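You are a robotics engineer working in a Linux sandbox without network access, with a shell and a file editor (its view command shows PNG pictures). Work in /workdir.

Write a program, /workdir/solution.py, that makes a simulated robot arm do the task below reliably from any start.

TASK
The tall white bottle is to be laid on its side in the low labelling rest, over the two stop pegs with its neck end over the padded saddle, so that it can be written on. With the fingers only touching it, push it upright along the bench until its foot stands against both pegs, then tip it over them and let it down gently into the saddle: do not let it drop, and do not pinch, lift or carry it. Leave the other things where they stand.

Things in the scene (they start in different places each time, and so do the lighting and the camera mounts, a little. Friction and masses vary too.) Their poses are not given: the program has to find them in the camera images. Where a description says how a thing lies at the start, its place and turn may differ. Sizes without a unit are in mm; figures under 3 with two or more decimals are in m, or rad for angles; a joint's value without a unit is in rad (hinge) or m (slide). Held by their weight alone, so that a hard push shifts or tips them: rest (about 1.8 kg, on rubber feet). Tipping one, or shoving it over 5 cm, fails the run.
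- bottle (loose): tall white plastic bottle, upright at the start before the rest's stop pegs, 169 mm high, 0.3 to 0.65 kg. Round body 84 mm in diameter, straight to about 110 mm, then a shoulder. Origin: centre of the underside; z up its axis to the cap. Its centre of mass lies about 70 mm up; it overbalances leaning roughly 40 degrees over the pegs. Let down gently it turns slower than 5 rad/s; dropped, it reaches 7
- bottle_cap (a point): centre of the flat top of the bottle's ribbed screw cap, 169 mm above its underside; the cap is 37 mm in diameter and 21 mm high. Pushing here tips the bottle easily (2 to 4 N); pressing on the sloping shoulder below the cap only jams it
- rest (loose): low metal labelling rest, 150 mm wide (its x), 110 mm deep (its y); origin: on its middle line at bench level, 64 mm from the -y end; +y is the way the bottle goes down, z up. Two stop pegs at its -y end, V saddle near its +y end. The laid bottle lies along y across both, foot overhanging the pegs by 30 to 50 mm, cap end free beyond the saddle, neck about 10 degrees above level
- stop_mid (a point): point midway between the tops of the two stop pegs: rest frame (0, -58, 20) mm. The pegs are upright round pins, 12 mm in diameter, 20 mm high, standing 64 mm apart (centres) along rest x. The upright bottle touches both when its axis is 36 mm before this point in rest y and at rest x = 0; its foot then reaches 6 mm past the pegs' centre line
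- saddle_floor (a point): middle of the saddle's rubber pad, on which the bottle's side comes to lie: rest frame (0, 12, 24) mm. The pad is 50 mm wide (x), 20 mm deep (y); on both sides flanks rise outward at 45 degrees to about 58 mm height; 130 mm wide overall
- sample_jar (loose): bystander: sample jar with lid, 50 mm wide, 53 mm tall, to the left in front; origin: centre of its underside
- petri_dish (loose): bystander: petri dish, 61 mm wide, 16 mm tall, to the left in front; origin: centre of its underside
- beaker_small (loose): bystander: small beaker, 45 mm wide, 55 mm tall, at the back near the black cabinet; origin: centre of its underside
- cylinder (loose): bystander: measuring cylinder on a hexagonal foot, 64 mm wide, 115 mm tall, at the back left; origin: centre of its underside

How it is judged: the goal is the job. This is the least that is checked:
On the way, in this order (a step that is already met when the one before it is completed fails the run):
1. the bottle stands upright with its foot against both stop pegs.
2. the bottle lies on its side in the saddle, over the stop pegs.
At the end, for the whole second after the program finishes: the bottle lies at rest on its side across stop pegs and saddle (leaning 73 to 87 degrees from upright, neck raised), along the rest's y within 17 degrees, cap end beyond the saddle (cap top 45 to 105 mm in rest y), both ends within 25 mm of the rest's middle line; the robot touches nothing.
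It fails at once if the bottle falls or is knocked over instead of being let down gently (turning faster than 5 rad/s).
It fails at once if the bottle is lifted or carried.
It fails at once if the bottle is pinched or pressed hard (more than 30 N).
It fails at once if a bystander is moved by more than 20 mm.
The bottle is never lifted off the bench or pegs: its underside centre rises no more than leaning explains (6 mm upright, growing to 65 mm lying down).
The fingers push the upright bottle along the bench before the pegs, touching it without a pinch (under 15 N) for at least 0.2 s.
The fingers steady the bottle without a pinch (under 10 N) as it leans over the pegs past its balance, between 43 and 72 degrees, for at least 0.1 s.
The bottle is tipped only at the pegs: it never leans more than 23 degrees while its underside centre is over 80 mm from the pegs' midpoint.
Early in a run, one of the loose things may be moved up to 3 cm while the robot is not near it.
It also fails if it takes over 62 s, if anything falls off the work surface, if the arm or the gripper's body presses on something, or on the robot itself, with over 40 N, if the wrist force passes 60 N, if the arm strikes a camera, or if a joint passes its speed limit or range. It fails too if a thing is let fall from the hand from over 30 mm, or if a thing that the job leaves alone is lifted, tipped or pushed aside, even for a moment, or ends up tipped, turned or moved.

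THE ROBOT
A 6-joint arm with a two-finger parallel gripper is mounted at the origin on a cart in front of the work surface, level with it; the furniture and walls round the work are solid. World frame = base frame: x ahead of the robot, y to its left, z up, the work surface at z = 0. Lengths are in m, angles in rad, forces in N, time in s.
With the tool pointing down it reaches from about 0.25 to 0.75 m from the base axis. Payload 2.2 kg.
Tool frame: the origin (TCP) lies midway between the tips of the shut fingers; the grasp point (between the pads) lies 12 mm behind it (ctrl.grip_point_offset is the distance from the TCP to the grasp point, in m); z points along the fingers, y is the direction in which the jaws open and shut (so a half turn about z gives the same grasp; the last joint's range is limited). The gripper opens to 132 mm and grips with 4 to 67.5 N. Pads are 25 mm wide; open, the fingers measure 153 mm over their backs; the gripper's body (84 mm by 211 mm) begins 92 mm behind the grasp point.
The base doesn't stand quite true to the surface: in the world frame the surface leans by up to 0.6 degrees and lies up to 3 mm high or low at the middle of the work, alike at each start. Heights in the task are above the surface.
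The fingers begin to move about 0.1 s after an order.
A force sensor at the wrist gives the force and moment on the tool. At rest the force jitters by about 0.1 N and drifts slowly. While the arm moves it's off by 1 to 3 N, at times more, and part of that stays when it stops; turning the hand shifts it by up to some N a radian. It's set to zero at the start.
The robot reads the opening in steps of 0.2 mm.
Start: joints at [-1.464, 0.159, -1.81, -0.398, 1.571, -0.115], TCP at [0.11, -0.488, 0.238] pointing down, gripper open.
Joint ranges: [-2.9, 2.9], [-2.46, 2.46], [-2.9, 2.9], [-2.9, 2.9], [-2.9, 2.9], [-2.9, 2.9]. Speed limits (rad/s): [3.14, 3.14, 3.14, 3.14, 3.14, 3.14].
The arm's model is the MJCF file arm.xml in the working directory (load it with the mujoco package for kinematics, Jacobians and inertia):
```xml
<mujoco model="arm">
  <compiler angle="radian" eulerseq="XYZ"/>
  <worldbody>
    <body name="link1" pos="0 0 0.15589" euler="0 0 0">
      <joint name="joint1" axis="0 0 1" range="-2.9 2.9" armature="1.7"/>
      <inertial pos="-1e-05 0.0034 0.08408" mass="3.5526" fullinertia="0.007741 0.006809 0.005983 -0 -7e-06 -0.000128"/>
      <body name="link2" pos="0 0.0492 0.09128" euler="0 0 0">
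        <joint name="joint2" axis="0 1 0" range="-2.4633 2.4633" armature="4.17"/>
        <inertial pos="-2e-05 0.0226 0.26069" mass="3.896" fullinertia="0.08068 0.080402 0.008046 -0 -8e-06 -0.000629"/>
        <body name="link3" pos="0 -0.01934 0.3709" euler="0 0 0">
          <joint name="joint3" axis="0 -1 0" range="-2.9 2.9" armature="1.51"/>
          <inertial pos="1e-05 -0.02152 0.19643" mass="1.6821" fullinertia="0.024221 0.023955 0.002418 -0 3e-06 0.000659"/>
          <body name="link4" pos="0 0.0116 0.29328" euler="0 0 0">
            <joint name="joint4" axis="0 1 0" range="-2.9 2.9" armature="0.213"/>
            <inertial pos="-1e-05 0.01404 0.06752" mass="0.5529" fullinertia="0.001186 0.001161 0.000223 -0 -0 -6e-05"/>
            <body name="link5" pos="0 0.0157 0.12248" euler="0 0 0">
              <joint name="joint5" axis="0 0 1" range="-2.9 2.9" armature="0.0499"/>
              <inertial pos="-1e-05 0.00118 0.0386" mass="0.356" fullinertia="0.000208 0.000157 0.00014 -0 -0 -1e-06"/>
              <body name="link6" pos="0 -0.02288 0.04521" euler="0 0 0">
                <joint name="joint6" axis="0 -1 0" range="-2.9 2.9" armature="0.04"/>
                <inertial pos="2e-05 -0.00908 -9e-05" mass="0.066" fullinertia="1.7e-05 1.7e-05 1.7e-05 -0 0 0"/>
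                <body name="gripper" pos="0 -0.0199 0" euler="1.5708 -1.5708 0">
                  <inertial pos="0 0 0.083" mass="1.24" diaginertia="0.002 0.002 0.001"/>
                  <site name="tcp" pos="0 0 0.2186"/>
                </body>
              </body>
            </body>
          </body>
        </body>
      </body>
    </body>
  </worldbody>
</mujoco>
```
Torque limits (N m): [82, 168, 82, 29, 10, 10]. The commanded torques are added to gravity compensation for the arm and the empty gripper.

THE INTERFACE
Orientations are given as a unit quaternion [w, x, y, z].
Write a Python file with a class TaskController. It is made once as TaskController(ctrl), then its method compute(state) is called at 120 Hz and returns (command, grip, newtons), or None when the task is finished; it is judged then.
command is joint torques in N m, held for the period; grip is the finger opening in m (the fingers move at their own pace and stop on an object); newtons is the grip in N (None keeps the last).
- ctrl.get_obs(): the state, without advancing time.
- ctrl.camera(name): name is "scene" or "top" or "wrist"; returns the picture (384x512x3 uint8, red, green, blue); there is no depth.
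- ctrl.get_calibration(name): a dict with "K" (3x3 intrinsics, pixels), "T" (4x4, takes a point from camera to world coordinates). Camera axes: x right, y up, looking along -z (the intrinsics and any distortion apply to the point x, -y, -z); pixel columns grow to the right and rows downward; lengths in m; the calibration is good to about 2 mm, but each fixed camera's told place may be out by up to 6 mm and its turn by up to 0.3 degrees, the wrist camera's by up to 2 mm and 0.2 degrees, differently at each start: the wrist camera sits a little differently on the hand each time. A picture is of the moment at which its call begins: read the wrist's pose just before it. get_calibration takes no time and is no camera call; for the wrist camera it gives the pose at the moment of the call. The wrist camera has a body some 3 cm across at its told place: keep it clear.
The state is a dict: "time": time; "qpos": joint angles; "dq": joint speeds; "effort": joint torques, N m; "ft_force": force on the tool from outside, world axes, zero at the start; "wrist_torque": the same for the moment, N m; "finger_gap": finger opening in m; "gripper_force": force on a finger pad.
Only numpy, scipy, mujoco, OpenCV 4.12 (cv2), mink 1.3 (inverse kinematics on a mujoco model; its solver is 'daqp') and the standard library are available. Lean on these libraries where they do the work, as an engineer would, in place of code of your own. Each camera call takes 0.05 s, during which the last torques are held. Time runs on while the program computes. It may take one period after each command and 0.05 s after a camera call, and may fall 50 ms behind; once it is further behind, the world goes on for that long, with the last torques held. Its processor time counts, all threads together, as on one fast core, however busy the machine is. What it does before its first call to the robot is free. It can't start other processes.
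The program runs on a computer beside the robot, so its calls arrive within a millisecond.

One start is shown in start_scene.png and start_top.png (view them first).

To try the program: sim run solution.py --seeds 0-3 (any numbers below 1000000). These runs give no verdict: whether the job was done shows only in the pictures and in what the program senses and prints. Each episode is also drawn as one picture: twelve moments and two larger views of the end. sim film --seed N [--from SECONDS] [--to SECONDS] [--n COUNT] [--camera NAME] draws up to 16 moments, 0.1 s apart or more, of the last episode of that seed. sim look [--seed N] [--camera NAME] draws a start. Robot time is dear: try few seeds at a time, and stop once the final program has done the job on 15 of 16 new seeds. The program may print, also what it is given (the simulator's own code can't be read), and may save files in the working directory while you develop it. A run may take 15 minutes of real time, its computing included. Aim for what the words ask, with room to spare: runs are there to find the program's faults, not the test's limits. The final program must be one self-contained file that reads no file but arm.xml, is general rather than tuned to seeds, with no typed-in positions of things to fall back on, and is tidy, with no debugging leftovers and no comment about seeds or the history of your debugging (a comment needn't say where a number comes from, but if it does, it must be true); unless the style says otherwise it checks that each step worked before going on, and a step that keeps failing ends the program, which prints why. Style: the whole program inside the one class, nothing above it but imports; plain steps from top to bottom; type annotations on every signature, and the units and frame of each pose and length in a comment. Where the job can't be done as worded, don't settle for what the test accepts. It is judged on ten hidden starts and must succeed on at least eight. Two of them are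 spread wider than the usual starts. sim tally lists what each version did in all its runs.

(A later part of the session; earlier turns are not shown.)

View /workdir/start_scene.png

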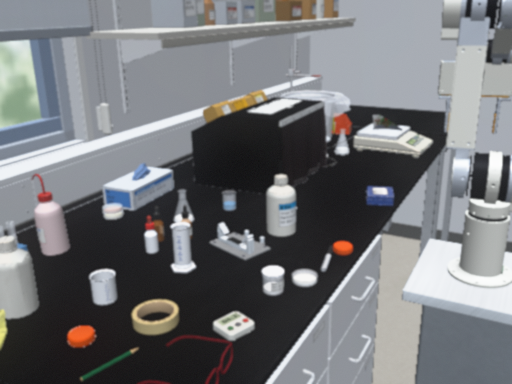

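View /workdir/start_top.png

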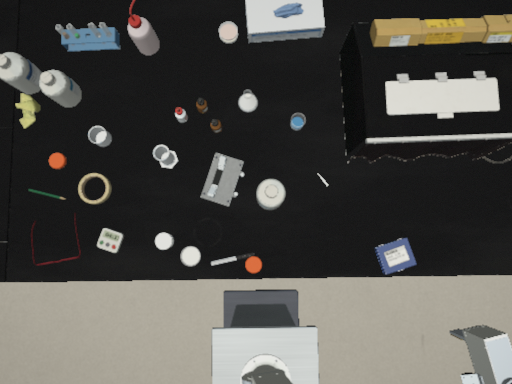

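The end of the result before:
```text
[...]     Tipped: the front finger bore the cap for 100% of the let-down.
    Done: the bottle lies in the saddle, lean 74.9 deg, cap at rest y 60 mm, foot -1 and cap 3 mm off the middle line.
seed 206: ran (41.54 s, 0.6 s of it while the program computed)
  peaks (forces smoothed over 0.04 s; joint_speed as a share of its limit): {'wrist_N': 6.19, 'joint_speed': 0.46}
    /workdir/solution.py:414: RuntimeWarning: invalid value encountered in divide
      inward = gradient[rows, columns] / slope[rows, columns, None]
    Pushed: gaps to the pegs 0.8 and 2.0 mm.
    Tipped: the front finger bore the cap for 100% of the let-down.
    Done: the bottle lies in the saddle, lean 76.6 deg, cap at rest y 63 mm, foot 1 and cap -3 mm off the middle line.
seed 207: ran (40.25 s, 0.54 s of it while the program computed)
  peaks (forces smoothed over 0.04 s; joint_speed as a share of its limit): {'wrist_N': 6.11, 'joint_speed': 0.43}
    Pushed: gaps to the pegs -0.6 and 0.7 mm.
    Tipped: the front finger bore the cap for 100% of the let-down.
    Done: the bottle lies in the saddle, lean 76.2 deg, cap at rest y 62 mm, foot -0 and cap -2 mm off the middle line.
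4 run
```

```bash
cd /workdir && md5sum solution.py && cat solution.py
```

```text
adb107f7fa94b5e6d1844bc84716b777  solution.py
import itertools
from typing import Any, Callable, Generator

import cv2
import mink
import mujoco
import numpy as np
from scipy.ndimage import map_coordinates
from scipy.optimize import least_squares
from scipy.spatial.transform import Rotation, Slerp


class TaskController:
    """Pushes the bottle against the rest's pegs, then tips it over them into the saddle.

    Two fingertips push the bottle's foot to the pegs. The hand then takes the cap loosely
    between its jaws: the rear finger tips the bottle, and past its balance the cap leans on
    the front finger, which lowers it. The jaws never close on the bottle.

    Lengths are in m, angles in rad, forces in N, times in s. A pose is a 4x4 matrix. Frames:
    world (robot base), rest (y the way the bottle goes down, z up), bottle (origin under
    its foot, z to the cap) and tool (origin at the TCP, z along the fingers, y across the
    jaws). Each step is a generator that yields once per control period.
    """

    Step = Generator[None, None, Any]

    # Bottle, in its own frame (m). Profiles are (height, radius) pairs.
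    RADIUS, HEIGHT, CAP_RADIUS = 0.042, 0.169, 0.0185
    BODY_PROFILE = ((0.0, 0.0405), (0.004, 0.042), (0.112, 0.042), (0.119, 0.0412),
                    (0.125, 0.0394), (0.132, 0.0333), (0.139, 0.0234))
    CAP_PROFILE = ((0.148, 0.0185), (0.1675, 0.0185), (0.169, 0.017))

    # Rest, in its own frame (m). Boxes are (low corner, high corner).
    PEG_X, PEG_Y, PEG_TOP, PEG_RADIUS = 0.032, -0.058, 0.020, 0.006
    SEAT = np.array([0.0, -0.0938, 0.0])  # the bottle's origin when it touches both pegs
    PLATE = ((-0.075, -0.049, 0.003), (0.075, 0.045, 0.0055))
    SADDLE_PAD = ((-0.025, 0.002, 0.024), (0.025, 0.022, 0.024))

    CABINET_HEIGHT = 0.26  # m; a white rail runs along the black cabinet's top front edge

    # Hand, in the tool frame (m): boxes round the body, its bracket and the wrist camera.
    HAND = (((-0.042, -0.106, -0.22), (0.042, 0.106, -0.103)),
            ((-0.075, -0.025, -0.14), (0.0, 0.025, -0.10)),
            ((0.06, -0.04, -0.22), (0.10, 0.0, -0.18)))
    FINGER_HALF_WIDTH, FINGER_THICKNESS, FINGER_LENGTH = 0.0125, 0.0105, 0.103
    CAMERA_AHEAD = 0.08  # the wrist camera's place along tool x
    FULL_GAP = 0.132  # widest finger opening
    TOUCH = 0.03  # N on a pad that shows contact
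    FINGER_LAG = 0.15  # s by which the fingers trail a slowly changing order

    # Arm: servo bandwidth (rad/s), dry (N m) and viscous (N m s) joint friction.
    BANDWIDTH = 40.0
    DRY_FRICTION = np.array([4.6, 9.4, 4.6, 1.3, 0.53, 0.6])
    VISCOUS_FRICTION = np.array([5.0, 10.0, 3.0, 0.8, 0.3, 0.3])
    TORQUE_LIMIT = np.array([82.0, 168.0, 82.0, 29.0, 10.0, 10.0])
    JOINT_SPEED = 1.15  # rad/s, the most any joint averages over a move; it never passes twice this
    MAX_FOLD = (2.7, 2.25)  # rad of joints 3 and 4; folded further, the arm nears itself

    TRAVEL_HEIGHT = 0.235  # world z (m) at which the TCP clears everything on the bench
    REACH = 0.72  # m from the base axis, with the tool pointing down at that height
    ABOVE_CAP = 0.045  # m above the cap's pose from which the jaws come down round it
    LAID_LEAN = np.radians(76.0)  # the bottle's lean from upright when it lies in the saddle

    # ------------------------------------------------------------------ control loop

    def __init__(self, ctrl: Any) -> None:
        self.ctrl = ctrl
        self.model = mujoco.MjModel.from_xml_path("arm.xml")
        self.data = mujoco.MjData(self.model)
        self.kinematics = mink.Configuration(self.model)
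        self.tcp_task = mink.FrameTask("tcp", "site", position_cost=1.0, orientation_cost=0.3)
        self.state = ctrl.get_obs()
        self.q_goal = np.array(self.state["qpos"])  # joint angles (rad)
        self.dq_goal = np.zeros(6)  # joint speeds (rad/s)
        self.gap = self.FULL_GAP  # ordered finger opening (m)
        self.parked = True  # no torque: joint friction holds the arm while pictures are worked on
        self.force = np.zeros(3)  # smoothed wrist force, world axes (N)
        self.rest = np.eye(4)  # pose of the rest in the world
        self.bottle = np.zeros(3)  # the upright bottle's origin in the world (m)
        self.cabinet = np.zeros((0, 3))  # world points (m) that fill the cabinet's near corner
        self.mount_error = np.zeros(2)  # wrist camera's shift along its own x and y (m)
        self.views: list[dict] = []  # the pictures of the latest survey
        self.steps = self.job()

    def compute(self, state: dict) -> tuple[np.ndarray, float, float] | None:
        self.state = state
        self.force += 0.25 * (np.asarray(state["ft_force"]) - self.force)
        try:
            next(self.steps)
        except StopIteration:
            return None
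        except RuntimeError as reason:
            print(f"Stopped at {state['time']:.1f} s: {reason}")
            return None
        return self.torques(), self.gap, 10.0

    def torques(self) -> np.ndarray:
        """Joint torques (N m): inertia-scaled PD control plus friction compensation."""
        if self.parked:
            return np.zeros(6)
        self.data.qpos[:] = self.state["qpos"]
        mujoco.mj_forward(self.model, self.data)
        error = self.q_goal - self.state["qpos"]
        wanted = self.BANDWIDTH**2 * error + 1.5 * self.BANDWIDTH * (self.dq_goal - self.state["dq"])
        torque = np.zeros(6)
        mujoco.mj_mulM(self.model, self.data, torque, wanted)
        torque += self.DRY_FRICTION * np.tanh((self.dq_goal + 15.0 * error) / 0.01)
        torque += self.VISCOUS_FRICTION * self.dq_goal
        return np.clip(torque, -self.TORQUE_LIMIT, self.TORQUE_LIMIT)

    # ------------------------------------------------------------------ the job

    def job(self) -> Step:
        # 1. Find the rest and the bottle: roughly from the top camera, then with the wrist's.
        for _ in range(3):
            yield from self.park()
            top = self.picture("top")
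            if self.spot_rest(top) and self.spot_bottle(top):
                break
        else:
            raise RuntimeError("the top camera shows no rest with an upright bottle before it")
        self.cabinet = self.spot_cabinet(top)
        yield from self.survey(rest_first=True)

        # 2. Push the bottle along the bench until it stands against both pegs.
        for allowed_gap in (0.0025, 0.0035, 0.0035):  # m, as measured in the pictures
            yield from self.push_to_pegs()
            yield from self.survey(rest_first=False)
            x, y, _ = self.apply(np.linalg.inv(self.rest), self.bottle)  # rest frame (m)
            gaps = np.hypot([x + self.PEG_X, x - self.PEG_X], y - self.PEG_Y) - self.RADIUS - self.PEG_RADIUS
            print(f"Pushed: gaps to the pegs {gaps[0] * 1e3:.1f} and {gaps[1] * 1e3:.1f} mm.")
            if gaps.max() < allowed_gap:
                break
        else:
            raise RuntimeError("three pushes did not bring the bottle against both pegs")

        # 3. Put the jaws loosely round the cap, the hand swung clear of what stands near.
        for _ in range(2):
            swing = yield from self.choose_swing()
            if (yield from self.straddle_cap(swing)):
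                break
            yield from self.survey(rest_first=False)
        else:
            raise RuntimeError("the fingers keep meeting something on their way down beside the cap")

        # 4. Tip the bottle over the pegs and let it down until the saddle takes its weight.
        yield from self.let_down(swing)
        yield from self.park()
        self.views = [self.picture("wrist")]

        # 5. Take the hand away and check how the bottle lies.
        yield from self.withdraw()
        yield from self.hover(self.rest[:3, 3], turn=0.0)
        self.views.append(self.picture("wrist"))
        self.check_laid()

    def survey(self, rest_first: bool) -> Step:
        """Measures the rest and the upright bottle in three wrist pictures.

        One is taken with the hand turned, which shows up the error of the camera's mount.
        """
        stations = ["rest", "bottle", "turned"] if rest_first else ["turned", "bottle", "rest"]
        self.gap = 0.04  # m
        for _ in range(3):
            self.views, spotted = [], True
            for station in stations:
                between = (2 * self.apply(self.rest, self.SEAT) + self.bottle) / 3  # world (m)
                point = {"rest": self.rest[:3, 3], "bottle": self.bottle, "turned": between}[station]
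                yield from self.hover(point, turn=1.05 if station == "turned" else 0.0)
                self.views.append(self.picture("wrist"))
                if station == "rest":
                    spotted &= self.spot_rest(self.views[-1])
                if station == "bottle":
                    spotted &= self.spot_bottle(self.views[-1])
            if spotted and self.fit_rest_and_bottle():
                return
            print("The pictures do not agree; looking again.")
        raise RuntimeError("cannot make out the rest and an upright bottle")

    def push_to_pegs(self) -> Step:
        """Pushes the bottle low down, in a straight line, towards its seat against the pegs."""
        x, y, _ = self.apply(np.linalg.inv(self.rest), self.bottle) - self.SEAT  # rest frame (m)
        distance = np.hypot(x, y)  # m
        heading = self.yaw(self.rest) + np.arctan2(x, abs(y))  # rad from world y
        climb = 0.016  # rad; more than the bench leans, so the fingers do not drag the bottle down onto it
        seat = self.apply(self.rest, self.SEAT + (0.0, 0.0, 0.001))  # world (m)
        line = self.pose(seat, Rotation.from_euler("ZX", [heading, climb]))  # world; y runs along the push
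        start, short, near, beyond = (self.shifted(line, -to_go * line[:3, 1])  # world poses of the bottle
                                      for to_go in (distance + 0.009, 0.023, 0.003, -0.011))

        # Square behind the bottle is best. Near the cabinet the hand turns and leans to the
        # robot's side; near the robot it leans away to unfold the arm. A cornered bottle is
        # first brought out with one pad, which steers poorly and so stops short of the pegs.
        cradles = [self.cradling(turn, lean) for turn, lean in
                   ((0.0, 0.0), (0.25, 0.15), (0.42, 0.3), (-0.3, -0.3), (0.42, 0.45), (0.42, 0.58))]
        tool, self.gap, room = self.roomiest(cradles, start, beyond)
        cornered = room < 0.008 and distance > 0.045
        if cornered:
            tool, self.gap, _ = self.roomiest([self.astride(), *cradles], start, short)

        yield from self.move(self.above(start @ tool))
        if not (yield from self.move(start @ tool, speed=0.12, max_force=7.0)):
            print("The hand met something on its way down behind the bottle.")
            self.cabinet += (-0.02, 0.02, 0.0)  # give it a wider berth (world, m)
            yield from self.move(self.above(self.tcp_goal()))
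            return

        # Slide it most of the way, then creep on until the force rises at the pegs.
        slid = yield from self.move((short if cornered else near) @ tool, speed=0.035, max_force=11.0)
        if slid and not cornered:
            touching = self.state["gripper_force"] > self.TOUCH  # if not, sliding friction is still to come
            yield from self.move(beyond @ tool, speed=0.006, max_force=4.0 if touching else 7.0)
        self.bottle = (self.tcp_goal() @ np.linalg.inv(tool))[:3, 3]
        yield from self.wait(0.2)
        back = self.shifted(self.tcp_goal(), -0.009 * line[:3, 1])  # world
        yield from self.move(back, speed=0.03)
        yield from self.move(self.above(back))

    def roomiest(self, stances: list[tuple[np.ndarray, float]], start: np.ndarray,
                 end: np.ndarray) -> tuple[np.ndarray, float, float]:
        """The first stance with ample room (else most) for a push between the bottle's world poses.

        A stance is a tool pose (bottle frame) and an opening (m). The room (m) that it leaves
        to the cabinet is returned with it.
        """
        options = []
        for tool, gap in stances:
            path = [start @ tool, (start + end) / 2 @ tool, end @ tool]  # world
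            room = min(self.clearance(self.cabinet, pose, gap).min(initial=0.02) for pose in path)
            if all(self.comfortable(pose) and self.comfortable(self.above(pose)) for pose in path[::2]):
                options.append((tool, gap, room))
                if room >= 0.02:
                    break
        if not options:
            raise RuntimeError("the arm cannot reach behind the bottle")
        return options[np.argmax([room for _, _, room in options])]

    def choose_swing(self) -> Step:
        """Finds the hand's sideways lean (rad) that best clears the things beyond the saddle."""
        lookout = np.array([-0.03, 0.16, 0.0])  # rest frame (m), beyond the saddle
        yield from self.hover(self.apply(self.rest, lookout), turn=0.0)
        self.views.append(self.picture("wrist"))
        things = self.occupied_space()  # world points (m)
        costs = {}
        for swing in np.radians([0, 15, 30, 42, 47, 52, -15, -30, -42, -52]):
            path = [self.tipping_pose(share * self.LAID_LEAN, swing) for share in (0, 0.4, 0.6, 0.7, 0.8, 0.9, 1)]
            poses = [pose for pose, _ in path]  # world
            poses += [self.shifted(poses[0], (0, 0, self.ABOVE_CAP)), *self.way_out(poses[-1])]
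            if all(self.comfortable(pose) for pose in poses):
                room = np.min([self.clearance(things, pose, gap) for pose, gap in path], axis=0)  # m
                costs[swing] = np.sum(np.maximum(1.0 - room / 0.025, 0.0) ** 3) + abs(swing)
        if not costs:
            raise RuntimeError("the arm cannot reach over the rest")
        return min(costs, key=costs.get)

    def straddle_cap(self, swing: float) -> Step:
        """Lowers the jaws round the cap and narrows them short of touching; False if blocked."""
        start, loose_gap = self.tipping_pose(0.0, swing)  # world pose, m
        above = self.shifted(start, (0, 0, self.ABOVE_CAP))  # world
        wide_gap = loose_gap + 0.016  # m
        self.gap = wide_gap
        yield from self.move(above)
        if (yield from self.move(start, speed=0.05, max_force=5.0)):
            self.gap = loose_gap
            yield from self.wait(0.4)
            if self.state["gripper_force"] < 1.5:
                return True
        print("The fingers met something beside the cap.")
        self.gap = wide_gap
        yield from self.move(above, speed=0.05)
        return False

    def let_down(self, swing: float) -> Step:
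        """Leads the cap over and down until the front pad no longer bears it."""
        duration = 11.0  # s
        last_lean = self.LAID_LEAN + np.radians(5.0)  # the path runs on in case it lands late
        felt = []  # whether a pad bears the cap, for each period since well past the balance
< truncated lines 280-455 >
...elf.rest, area)  # world
        patch = self.grid((-0.054, 0.055, cell), (-0.054, 0.055, cell), (0, 1, 1))[:, :, 0]  # bottle frame
        reach = np.linalg.norm(patch, axis=2)  # m from the axis
        disc, ring = reach < self.RADIUS, (reach > self.RADIUS) & (reach < 0.054)
        weights = disc / disc.sum() - 0.5 * ring / ring.sum()
        score, place = self.best_match(self.sample(view, view["mask"], plan, 0.0), weights, plan)
        if score < 0.6:
            return False
        self.bottle = np.r_[place[:2], self.rest[2, 3]]
        return True

    def spot_cabinet(self, view: dict) -> np.ndarray:
        """World points (m) that fill the cabinet's corner, found by the left end of its rail."""
        cell = 0.003  # m
        plan = self.grid((0.4, 1.0, cell), (-0.65, 0.2, cell), (self.CABINET_HEIGHT, 1, 1))[:, :, 0]  # world
        patch = self.grid((-0.12, 0.121, cell), (-0.12, 0.121, cell), (0, 1, 1))[:, :, 0]
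        across, along = abs(patch[..., 0]), patch[..., 1]  # from the rail's end, world axes (m)
        rail = (across < 0.005) & (along < 0)
        beside = (across > 0.014) & (across < 0.03) & (along < 0)
        past = (across < 0.005) & (along > 0) & (along < 0.03)
        weights = rail / rail.sum() - beside / beside.sum() - 0.3 * past / past.sum()
        score, corner = self.best_match(self.sample(view, view["mask"], plan, 0.0), weights, plan)
        if score < 0.5:
            print("The cabinet is not in sight; relying on the force sensor behind the bottle.")
            return np.zeros((0, 3))
        return corner + self.grid((0.0, 0.13, 0.012), (0.0, -0.2, -0.012), (0.0, -0.25, -0.012)).reshape(-1, 3)

    def fit_rest_and_bottle(self) -> bool:
        """Refines the rest, the bottle and the camera's mount; True if all pictures agree."""
        def unpack(p: np.ndarray) -> tuple[np.ndarray, np.ndarray, np.ndarray]:
            """World poses of the rest and of the bottle on the same bench, and the mount error."""
            rest = self.pose(p[:3], Rotation.from_euler("XYZ", p[3:6]))
            return rest, rest @ self.pose((*p[6:8], 0.0), Rotation.identity()), p[8:]

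        def scene(p: np.ndarray) -> tuple[list, np.ndarray]:
            rest, bottle, mount_error = unpack(p)
            return [self.rest_parts(rest), self.bottle_parts(bottle)], mount_error

        place = self.apply(np.linalg.inv(self.rest), self.bottle)  # rest frame (m)
        # The rest's world place (m) and turns (rad), the bottle's place (m), the mount error (m).
        guess = np.r_[self.rest[:3, 3], 0.0, 0.0, self.yaw(self.rest), place[:2], self.mount_error]
        spread = np.array([0.01, 0.01, 0.003, 0.005, 0.005, 0.1, 0.01, 0.01, 0.002, 0.002])
        p, seen = self.fit_outlines(self.views, scene, guess, spread)
        if seen.min() < 0.55:
            return False
        self.rest, bottle, self.mount_error = unpack(p)
        self.bottle = bottle[:3, 3]
        return True

    def fit_outlines(self, views: list[dict], scene: Callable, guess: np.ndarray,
                     spread: np.ndarray) -> tuple[np.ndarray, np.ndarray]:
        """Fits the outlines of things to the edges in the pictures, starting from a guess.

        scene(parameters) gives the things, each a list of convex parts (world points, m), and
        the camera's mount error. Returns the parameters and, for each picture and thing, the
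        share of its outline that lies on an edge.
        """
        def outlines(p: np.ndarray) -> list[list[np.ndarray]]:
            things, mount_error = scene(p)
            return [[self.project(view, part, mount_error) for part in thing]
                    for view in views for thing in things]

        def misfit(p: np.ndarray) -> np.ndarray:
            distances = [self.outline_distance(parts, points)[0] for parts, points in zip(outlines(p), edges)]
            return np.concatenate([*distances, 0.3 * (p - guess) / spread])

        p = guess
        for gate in (8.0, 4.0, 2.0, 1.0, None):  # pixels within which an edge belongs to an outline
            edges, seen, shapes = [], [], outlines(p)
            for parts, view in zip(shapes, np.repeat(views, len(shapes) // len(views))):
                corners = np.vstack(parts).astype(np.float32)
                near = np.all((view["edge"] > corners.min(0) - 8) & (view["edge"] < corners.max(0) + 8), axis=1)
                distance, outward = self.outline_distance(parts, view["edge"][near])
                on = (abs(distance) < (gate or 0.8)) & (np.sum(outward * view["inward"][near], axis=1) < -0.8)
                edges.append(view["edge"][near][on])
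                seen.append(on.sum() / cv2.arcLength(cv2.convexHull(corners), True))
            if gate:
                p = least_squares(misfit, p, x_scale=spread, loss="soft_l1", f_scale=0.3, max_nfev=6).x
        return p, np.array(seen)

    def occupied_space(self) -> np.ndarray:
        """World points (m) beyond the saddle where no picture shows bare bench behind."""
        area = self.grid((-0.24, 0.24, 0.006), (0.07, 0.3, 0.006), (0.035, 0.15, 0.008))  # rest frame
        points = self.apply(self.rest, area.reshape(-1, 3))  # world
        fixed = [self.picture("scene"), self.picture("top")]
        for view, margin in [(view, 3) for view in self.views] + [(view, 7) for view in fixed]:
            mask = cv2.dilate(view["mask"], np.ones((margin, margin)))  # pixels; covers calibration error
            points = points[self.sample(view, mask, points, 1.0) > 0.25]
        return points

    def rest_parts(self, pose: np.ndarray) -> list[np.ndarray]:
        """The plate and pegs of the rest at this world pose, as world points (m)."""
        peg = self.revolve(((0.003, self.PEG_RADIUS), (self.PEG_TOP, self.PEG_RADIUS)), 16)
        plate = np.array(list(itertools.product(*zip(*self.PLATE))))
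        parts = (plate, peg + (-self.PEG_X, self.PEG_Y, 0), peg + (self.PEG_X, self.PEG_Y, 0))
        return [self.apply(pose, part) for part in parts]

    def bottle_parts(self, pose: np.ndarray) -> list[np.ndarray]:
        """The body and cap of the bottle at this world pose, as world points (m)."""
        return [self.apply(pose, self.revolve(profile, 40)) for profile in (self.BODY_PROFILE, self.CAP_PROFILE)]

    def sample(self, view: dict, image: np.ndarray, points: np.ndarray, outside: float) -> np.ndarray:
        """The image's values where world points (m) appear in the view."""
        pixels = self.project(view, points.reshape(-1, 3), np.zeros(2))
        return map_coordinates(image, pixels.T[::-1], order=1, cval=outside).reshape(points.shape[:-1])

    @staticmethod
    def project(view: dict, points: np.ndarray, mount_error: np.ndarray) -> np.ndarray:
        """Pixel (column, row) of world points (m), the camera shifted along its x and y (m)."""
        local = (points - view["T"][:3, 3]) @ view["T"][:3, :3] - np.r_[mount_error, 0.0]
        pixels = (local * (1, -1, -1)) @ view["K"].T
        return pixels[:, :2] / pixels[:, 2:]

    @staticmethod
    def outline_distance(parts: list[np.ndarray], points: np.ndarray) -> tuple[np.ndarray, np.ndarray]:
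        """Signed distance (pixels) of points from the convex parts' outline, and its normal there."""
        distance, outward = np.full(len(points), np.inf), np.zeros((len(points), 2))
        for part in parts:
            hull = part[cv2.convexHull(part.astype(np.float32), returnPoints=False)[:, 0]]
            normals = (np.roll(hull, -1, axis=0) - hull)[:, ::-1] * (1, -1)
            normals /= np.linalg.norm(normals, axis=1, keepdims=True)
            sides = points @ normals.T - np.sum(hull * normals, axis=1)
            nearer = sides.max(axis=1) < distance
            distance[nearer] = sides.max(axis=1)[nearer]
            outward[nearer] = normals[sides.argmax(axis=1)[nearer]]
        return distance, outward

    @staticmethod
    def best_match(mask: np.ndarray, weights: np.ndarray, plan: np.ndarray) -> tuple[float, np.ndarray]:
        """Highest weighted sum over a plan view's mask, and the world point (m) where it is."""
        scores = cv2.matchTemplate(mask, weights.astype(np.float32), cv2.TM_CCORR)
        _, score, _, (column, row) = cv2.minMaxLoc(scores)
        return score, plan[row + len(weights) // 2, column + len(weights) // 2]

    # ------------------------------------------------------------------ moving

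    def hover(self, point: np.ndarray, turn: float) -> Step:
        """Parks the wrist camera above a world point (m), the hand turned (rad) from rest x."""
        hand = Rotation.from_euler("ZX", [self.yaw(self.rest) + turn, np.pi])
        place = point[:2] - self.CAMERA_AHEAD * hand.as_matrix()[:2, 0]  # of the TCP, world x, y (m)
        place *= min(1.0, self.REACH / np.linalg.norm(place))
        yield from self.move(self.pose((*place, self.TRAVEL_HEIGHT), hand), speed=0.3)
        yield from self.park()

    def move(self, goal: np.ndarray, speed: float = 0.2, max_force: float = np.inf) -> Step:
        """Moves the tool straight to a world pose at about this speed (m/s); False if blocked."""
        start = self.tcp_goal()  # world
        turning = Slerp([0, 1], Rotation.from_matrix([start[:3, :3], goal[:3, :3]]))
        shift = goal[:3, 3] - start[:3, 3]  # world (m)
        joint_travel = np.abs(self.solve(goal, rounds=10) - self.q_goal).max()  # rad
        duration = 0.4 + max(np.linalg.norm(shift) / speed, joint_travel / self.JOINT_SPEED)
        ramp = min(0.5, 0.5 / duration)

        def pose_at(share: float) -> np.ndarray:
            done = self.ease(share, ramp)
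            return self.pose(start[:3, 3] + done * shift, turning(done))

        return (yield from self.follow(pose_at, duration, max_force))

    def follow(self, pose_at: Callable[[float], np.ndarray], duration: float, max_force: float,
               until: Callable[[], bool] | None = None) -> Step:
        """Leads the tool along world poses; stops with False if the force changes by max_force."""
        self.parked = False
        yield  # lets the clock catch up after any long computation
        began = last = self.state["time"]
        force_before = self.force.copy()
        while last < began + duration and not (until and until()):
            yield
            now = self.state["time"]
            if np.linalg.norm(self.force - force_before) > max_force:
                self.dq_goal = np.zeros(6)
                return False
            q = self.solve(pose_at(min((now - began) / duration, 1.0)), rounds=2)
            period = max(now - last, 1e-3)
            self.dq_goal = np.clip((q - self.q_goal) / period, -2 * self.JOINT_SPEED, 2 * self.JOINT_SPEED)
            self.q_goal, last = self.q_goal + self.dq_goal * period, now
        self.dq_goal = np.zeros(6)
        if np.abs(self.q_goal - self.state["qpos"]).max() > 0.05:
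            raise RuntimeError("the arm does not follow its path")
        return True

    def park(self) -> Step:
        """Lets the arm settle and then leaves it to its friction, ready for a picture."""
        yield from self.wait(0.15)
        self.parked = True
        yield from self.wait(0.05)

    def wait(self, duration: float) -> Step:
        until = self.state["time"] + duration
        while self.state["time"] < until:
            yield

    def solve(self, tool: np.ndarray, rounds: int) -> np.ndarray:
        """Joint angles (rad) for a world pose of the tool, starting from the present goal."""
        self.kinematics.update(self.q_goal)
        self.tcp_task.set_target(mink.SE3.from_matrix(tool))
        for _ in range(rounds):
            step = mink.solve_ik(self.kinematics, [self.tcp_task], 1.0, "daqp", damping=1e-6, limits=[])
            self.kinematics.integrate_inplace(step / max(1.0, np.abs(step).max() / 0.4), 1.0)
        return np.clip(self.kinematics.q, self.model.jnt_range[:, 0] + 0.05, self.model.jnt_range[:, 1] - 0.05)

    def comfortable(self, tool: np.ndarray) -> bool:
        """Whether the arm reaches this world pose of the tool, neither stretched nor folded up."""
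        q = self.solve(tool, rounds=12)
        reached = np.abs(self.tcp_at(q) - tool).max() < 1e-3
        return bool(reached and q[2] < -0.5 and np.all(abs(q[2:4]) < self.MAX_FOLD))

    def tcp_at(self, q: np.ndarray) -> np.ndarray:
        """World pose of the tool at these joint angles (rad)."""
        self.kinematics.update(q)
        return self.kinematics.get_transform_frame_to_world("tcp", "site").as_matrix()

    def tcp_goal(self) -> np.ndarray:
        """World pose of the tool that the servo is holding."""
        return self.tcp_at(self.q_goal)

    def above(self, tool: np.ndarray) -> np.ndarray:
        """The world pose raised to travelling height."""
        return self.shifted(tool, (0, 0, self.TRAVEL_HEIGHT - tool[2, 3]))

    # ------------------------------------------------------------------ small helpers

    @staticmethod
    def pose(place: Any, turn: Rotation) -> np.ndarray:
        """Pose from a place (m) and a turn, in the frame they are given in."""
        matrix = np.eye(4)
        matrix[:3, :3], matrix[:3, 3] = turn.as_matrix(), place
        return matrix

    @staticmethod
    def shifted(pose: np.ndarray, shift: Any) -> np.ndarray:
        """The pose moved by a shift (m) along the axes of the frame it is given in."""
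        moved = pose.copy()
        moved[:3, 3] += shift
        return moved

    @staticmethod
    def apply(pose: np.ndarray, points: np.ndarray) -> np.ndarray:
        """Takes points (m) from a pose's own frame to the frame the pose is given in."""
        return points @ pose[:3, :3].T + pose[:3, 3]

    @staticmethod
    def yaw(pose: np.ndarray) -> float:
        """Turn (rad) of a world pose about the vertical."""
        return float(np.arctan2(pose[1, 0], pose[0, 0]))

    @staticmethod
    def grid(*spans: tuple[float, float, float]) -> np.ndarray:
        """Points of a grid, from (start, stop, step) in m along x, y and z."""
        return np.stack(np.meshgrid(*(np.arange(*span) for span in spans), indexing="ij"), axis=-1)

    @staticmethod
    def revolve(profile: tuple, count: int) -> np.ndarray:
        """Points on rings about the z axis, from (height, radius) pairs in m."""
        angle = np.linspace(0, 2 * np.pi, count, endpoint=False)
        height, radius = np.repeat(profile, count, axis=0).T
        angle = np.tile(angle, len(profile))
        return np.c_[radius * np.cos(angle), radius * np.sin(angle), height]

    @staticmethod
    def ease(share: float, ramp: float = 0.5) -> float:
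        """Rises from 0 to 1 as share does, speeding up and slowing down over a ramp at each end."""
        share = min(max(share, 0.0), 1.0)
        if share > 0.5:
            return 1.0 - TaskController.ease(1.0 - share, ramp)
        speeding = min(share, ramp)
        return (share - speeding / 2 - ramp / (2 * np.pi) * np.sin(np.pi * speeding / ramp)) / (1.0 - ramp)
```

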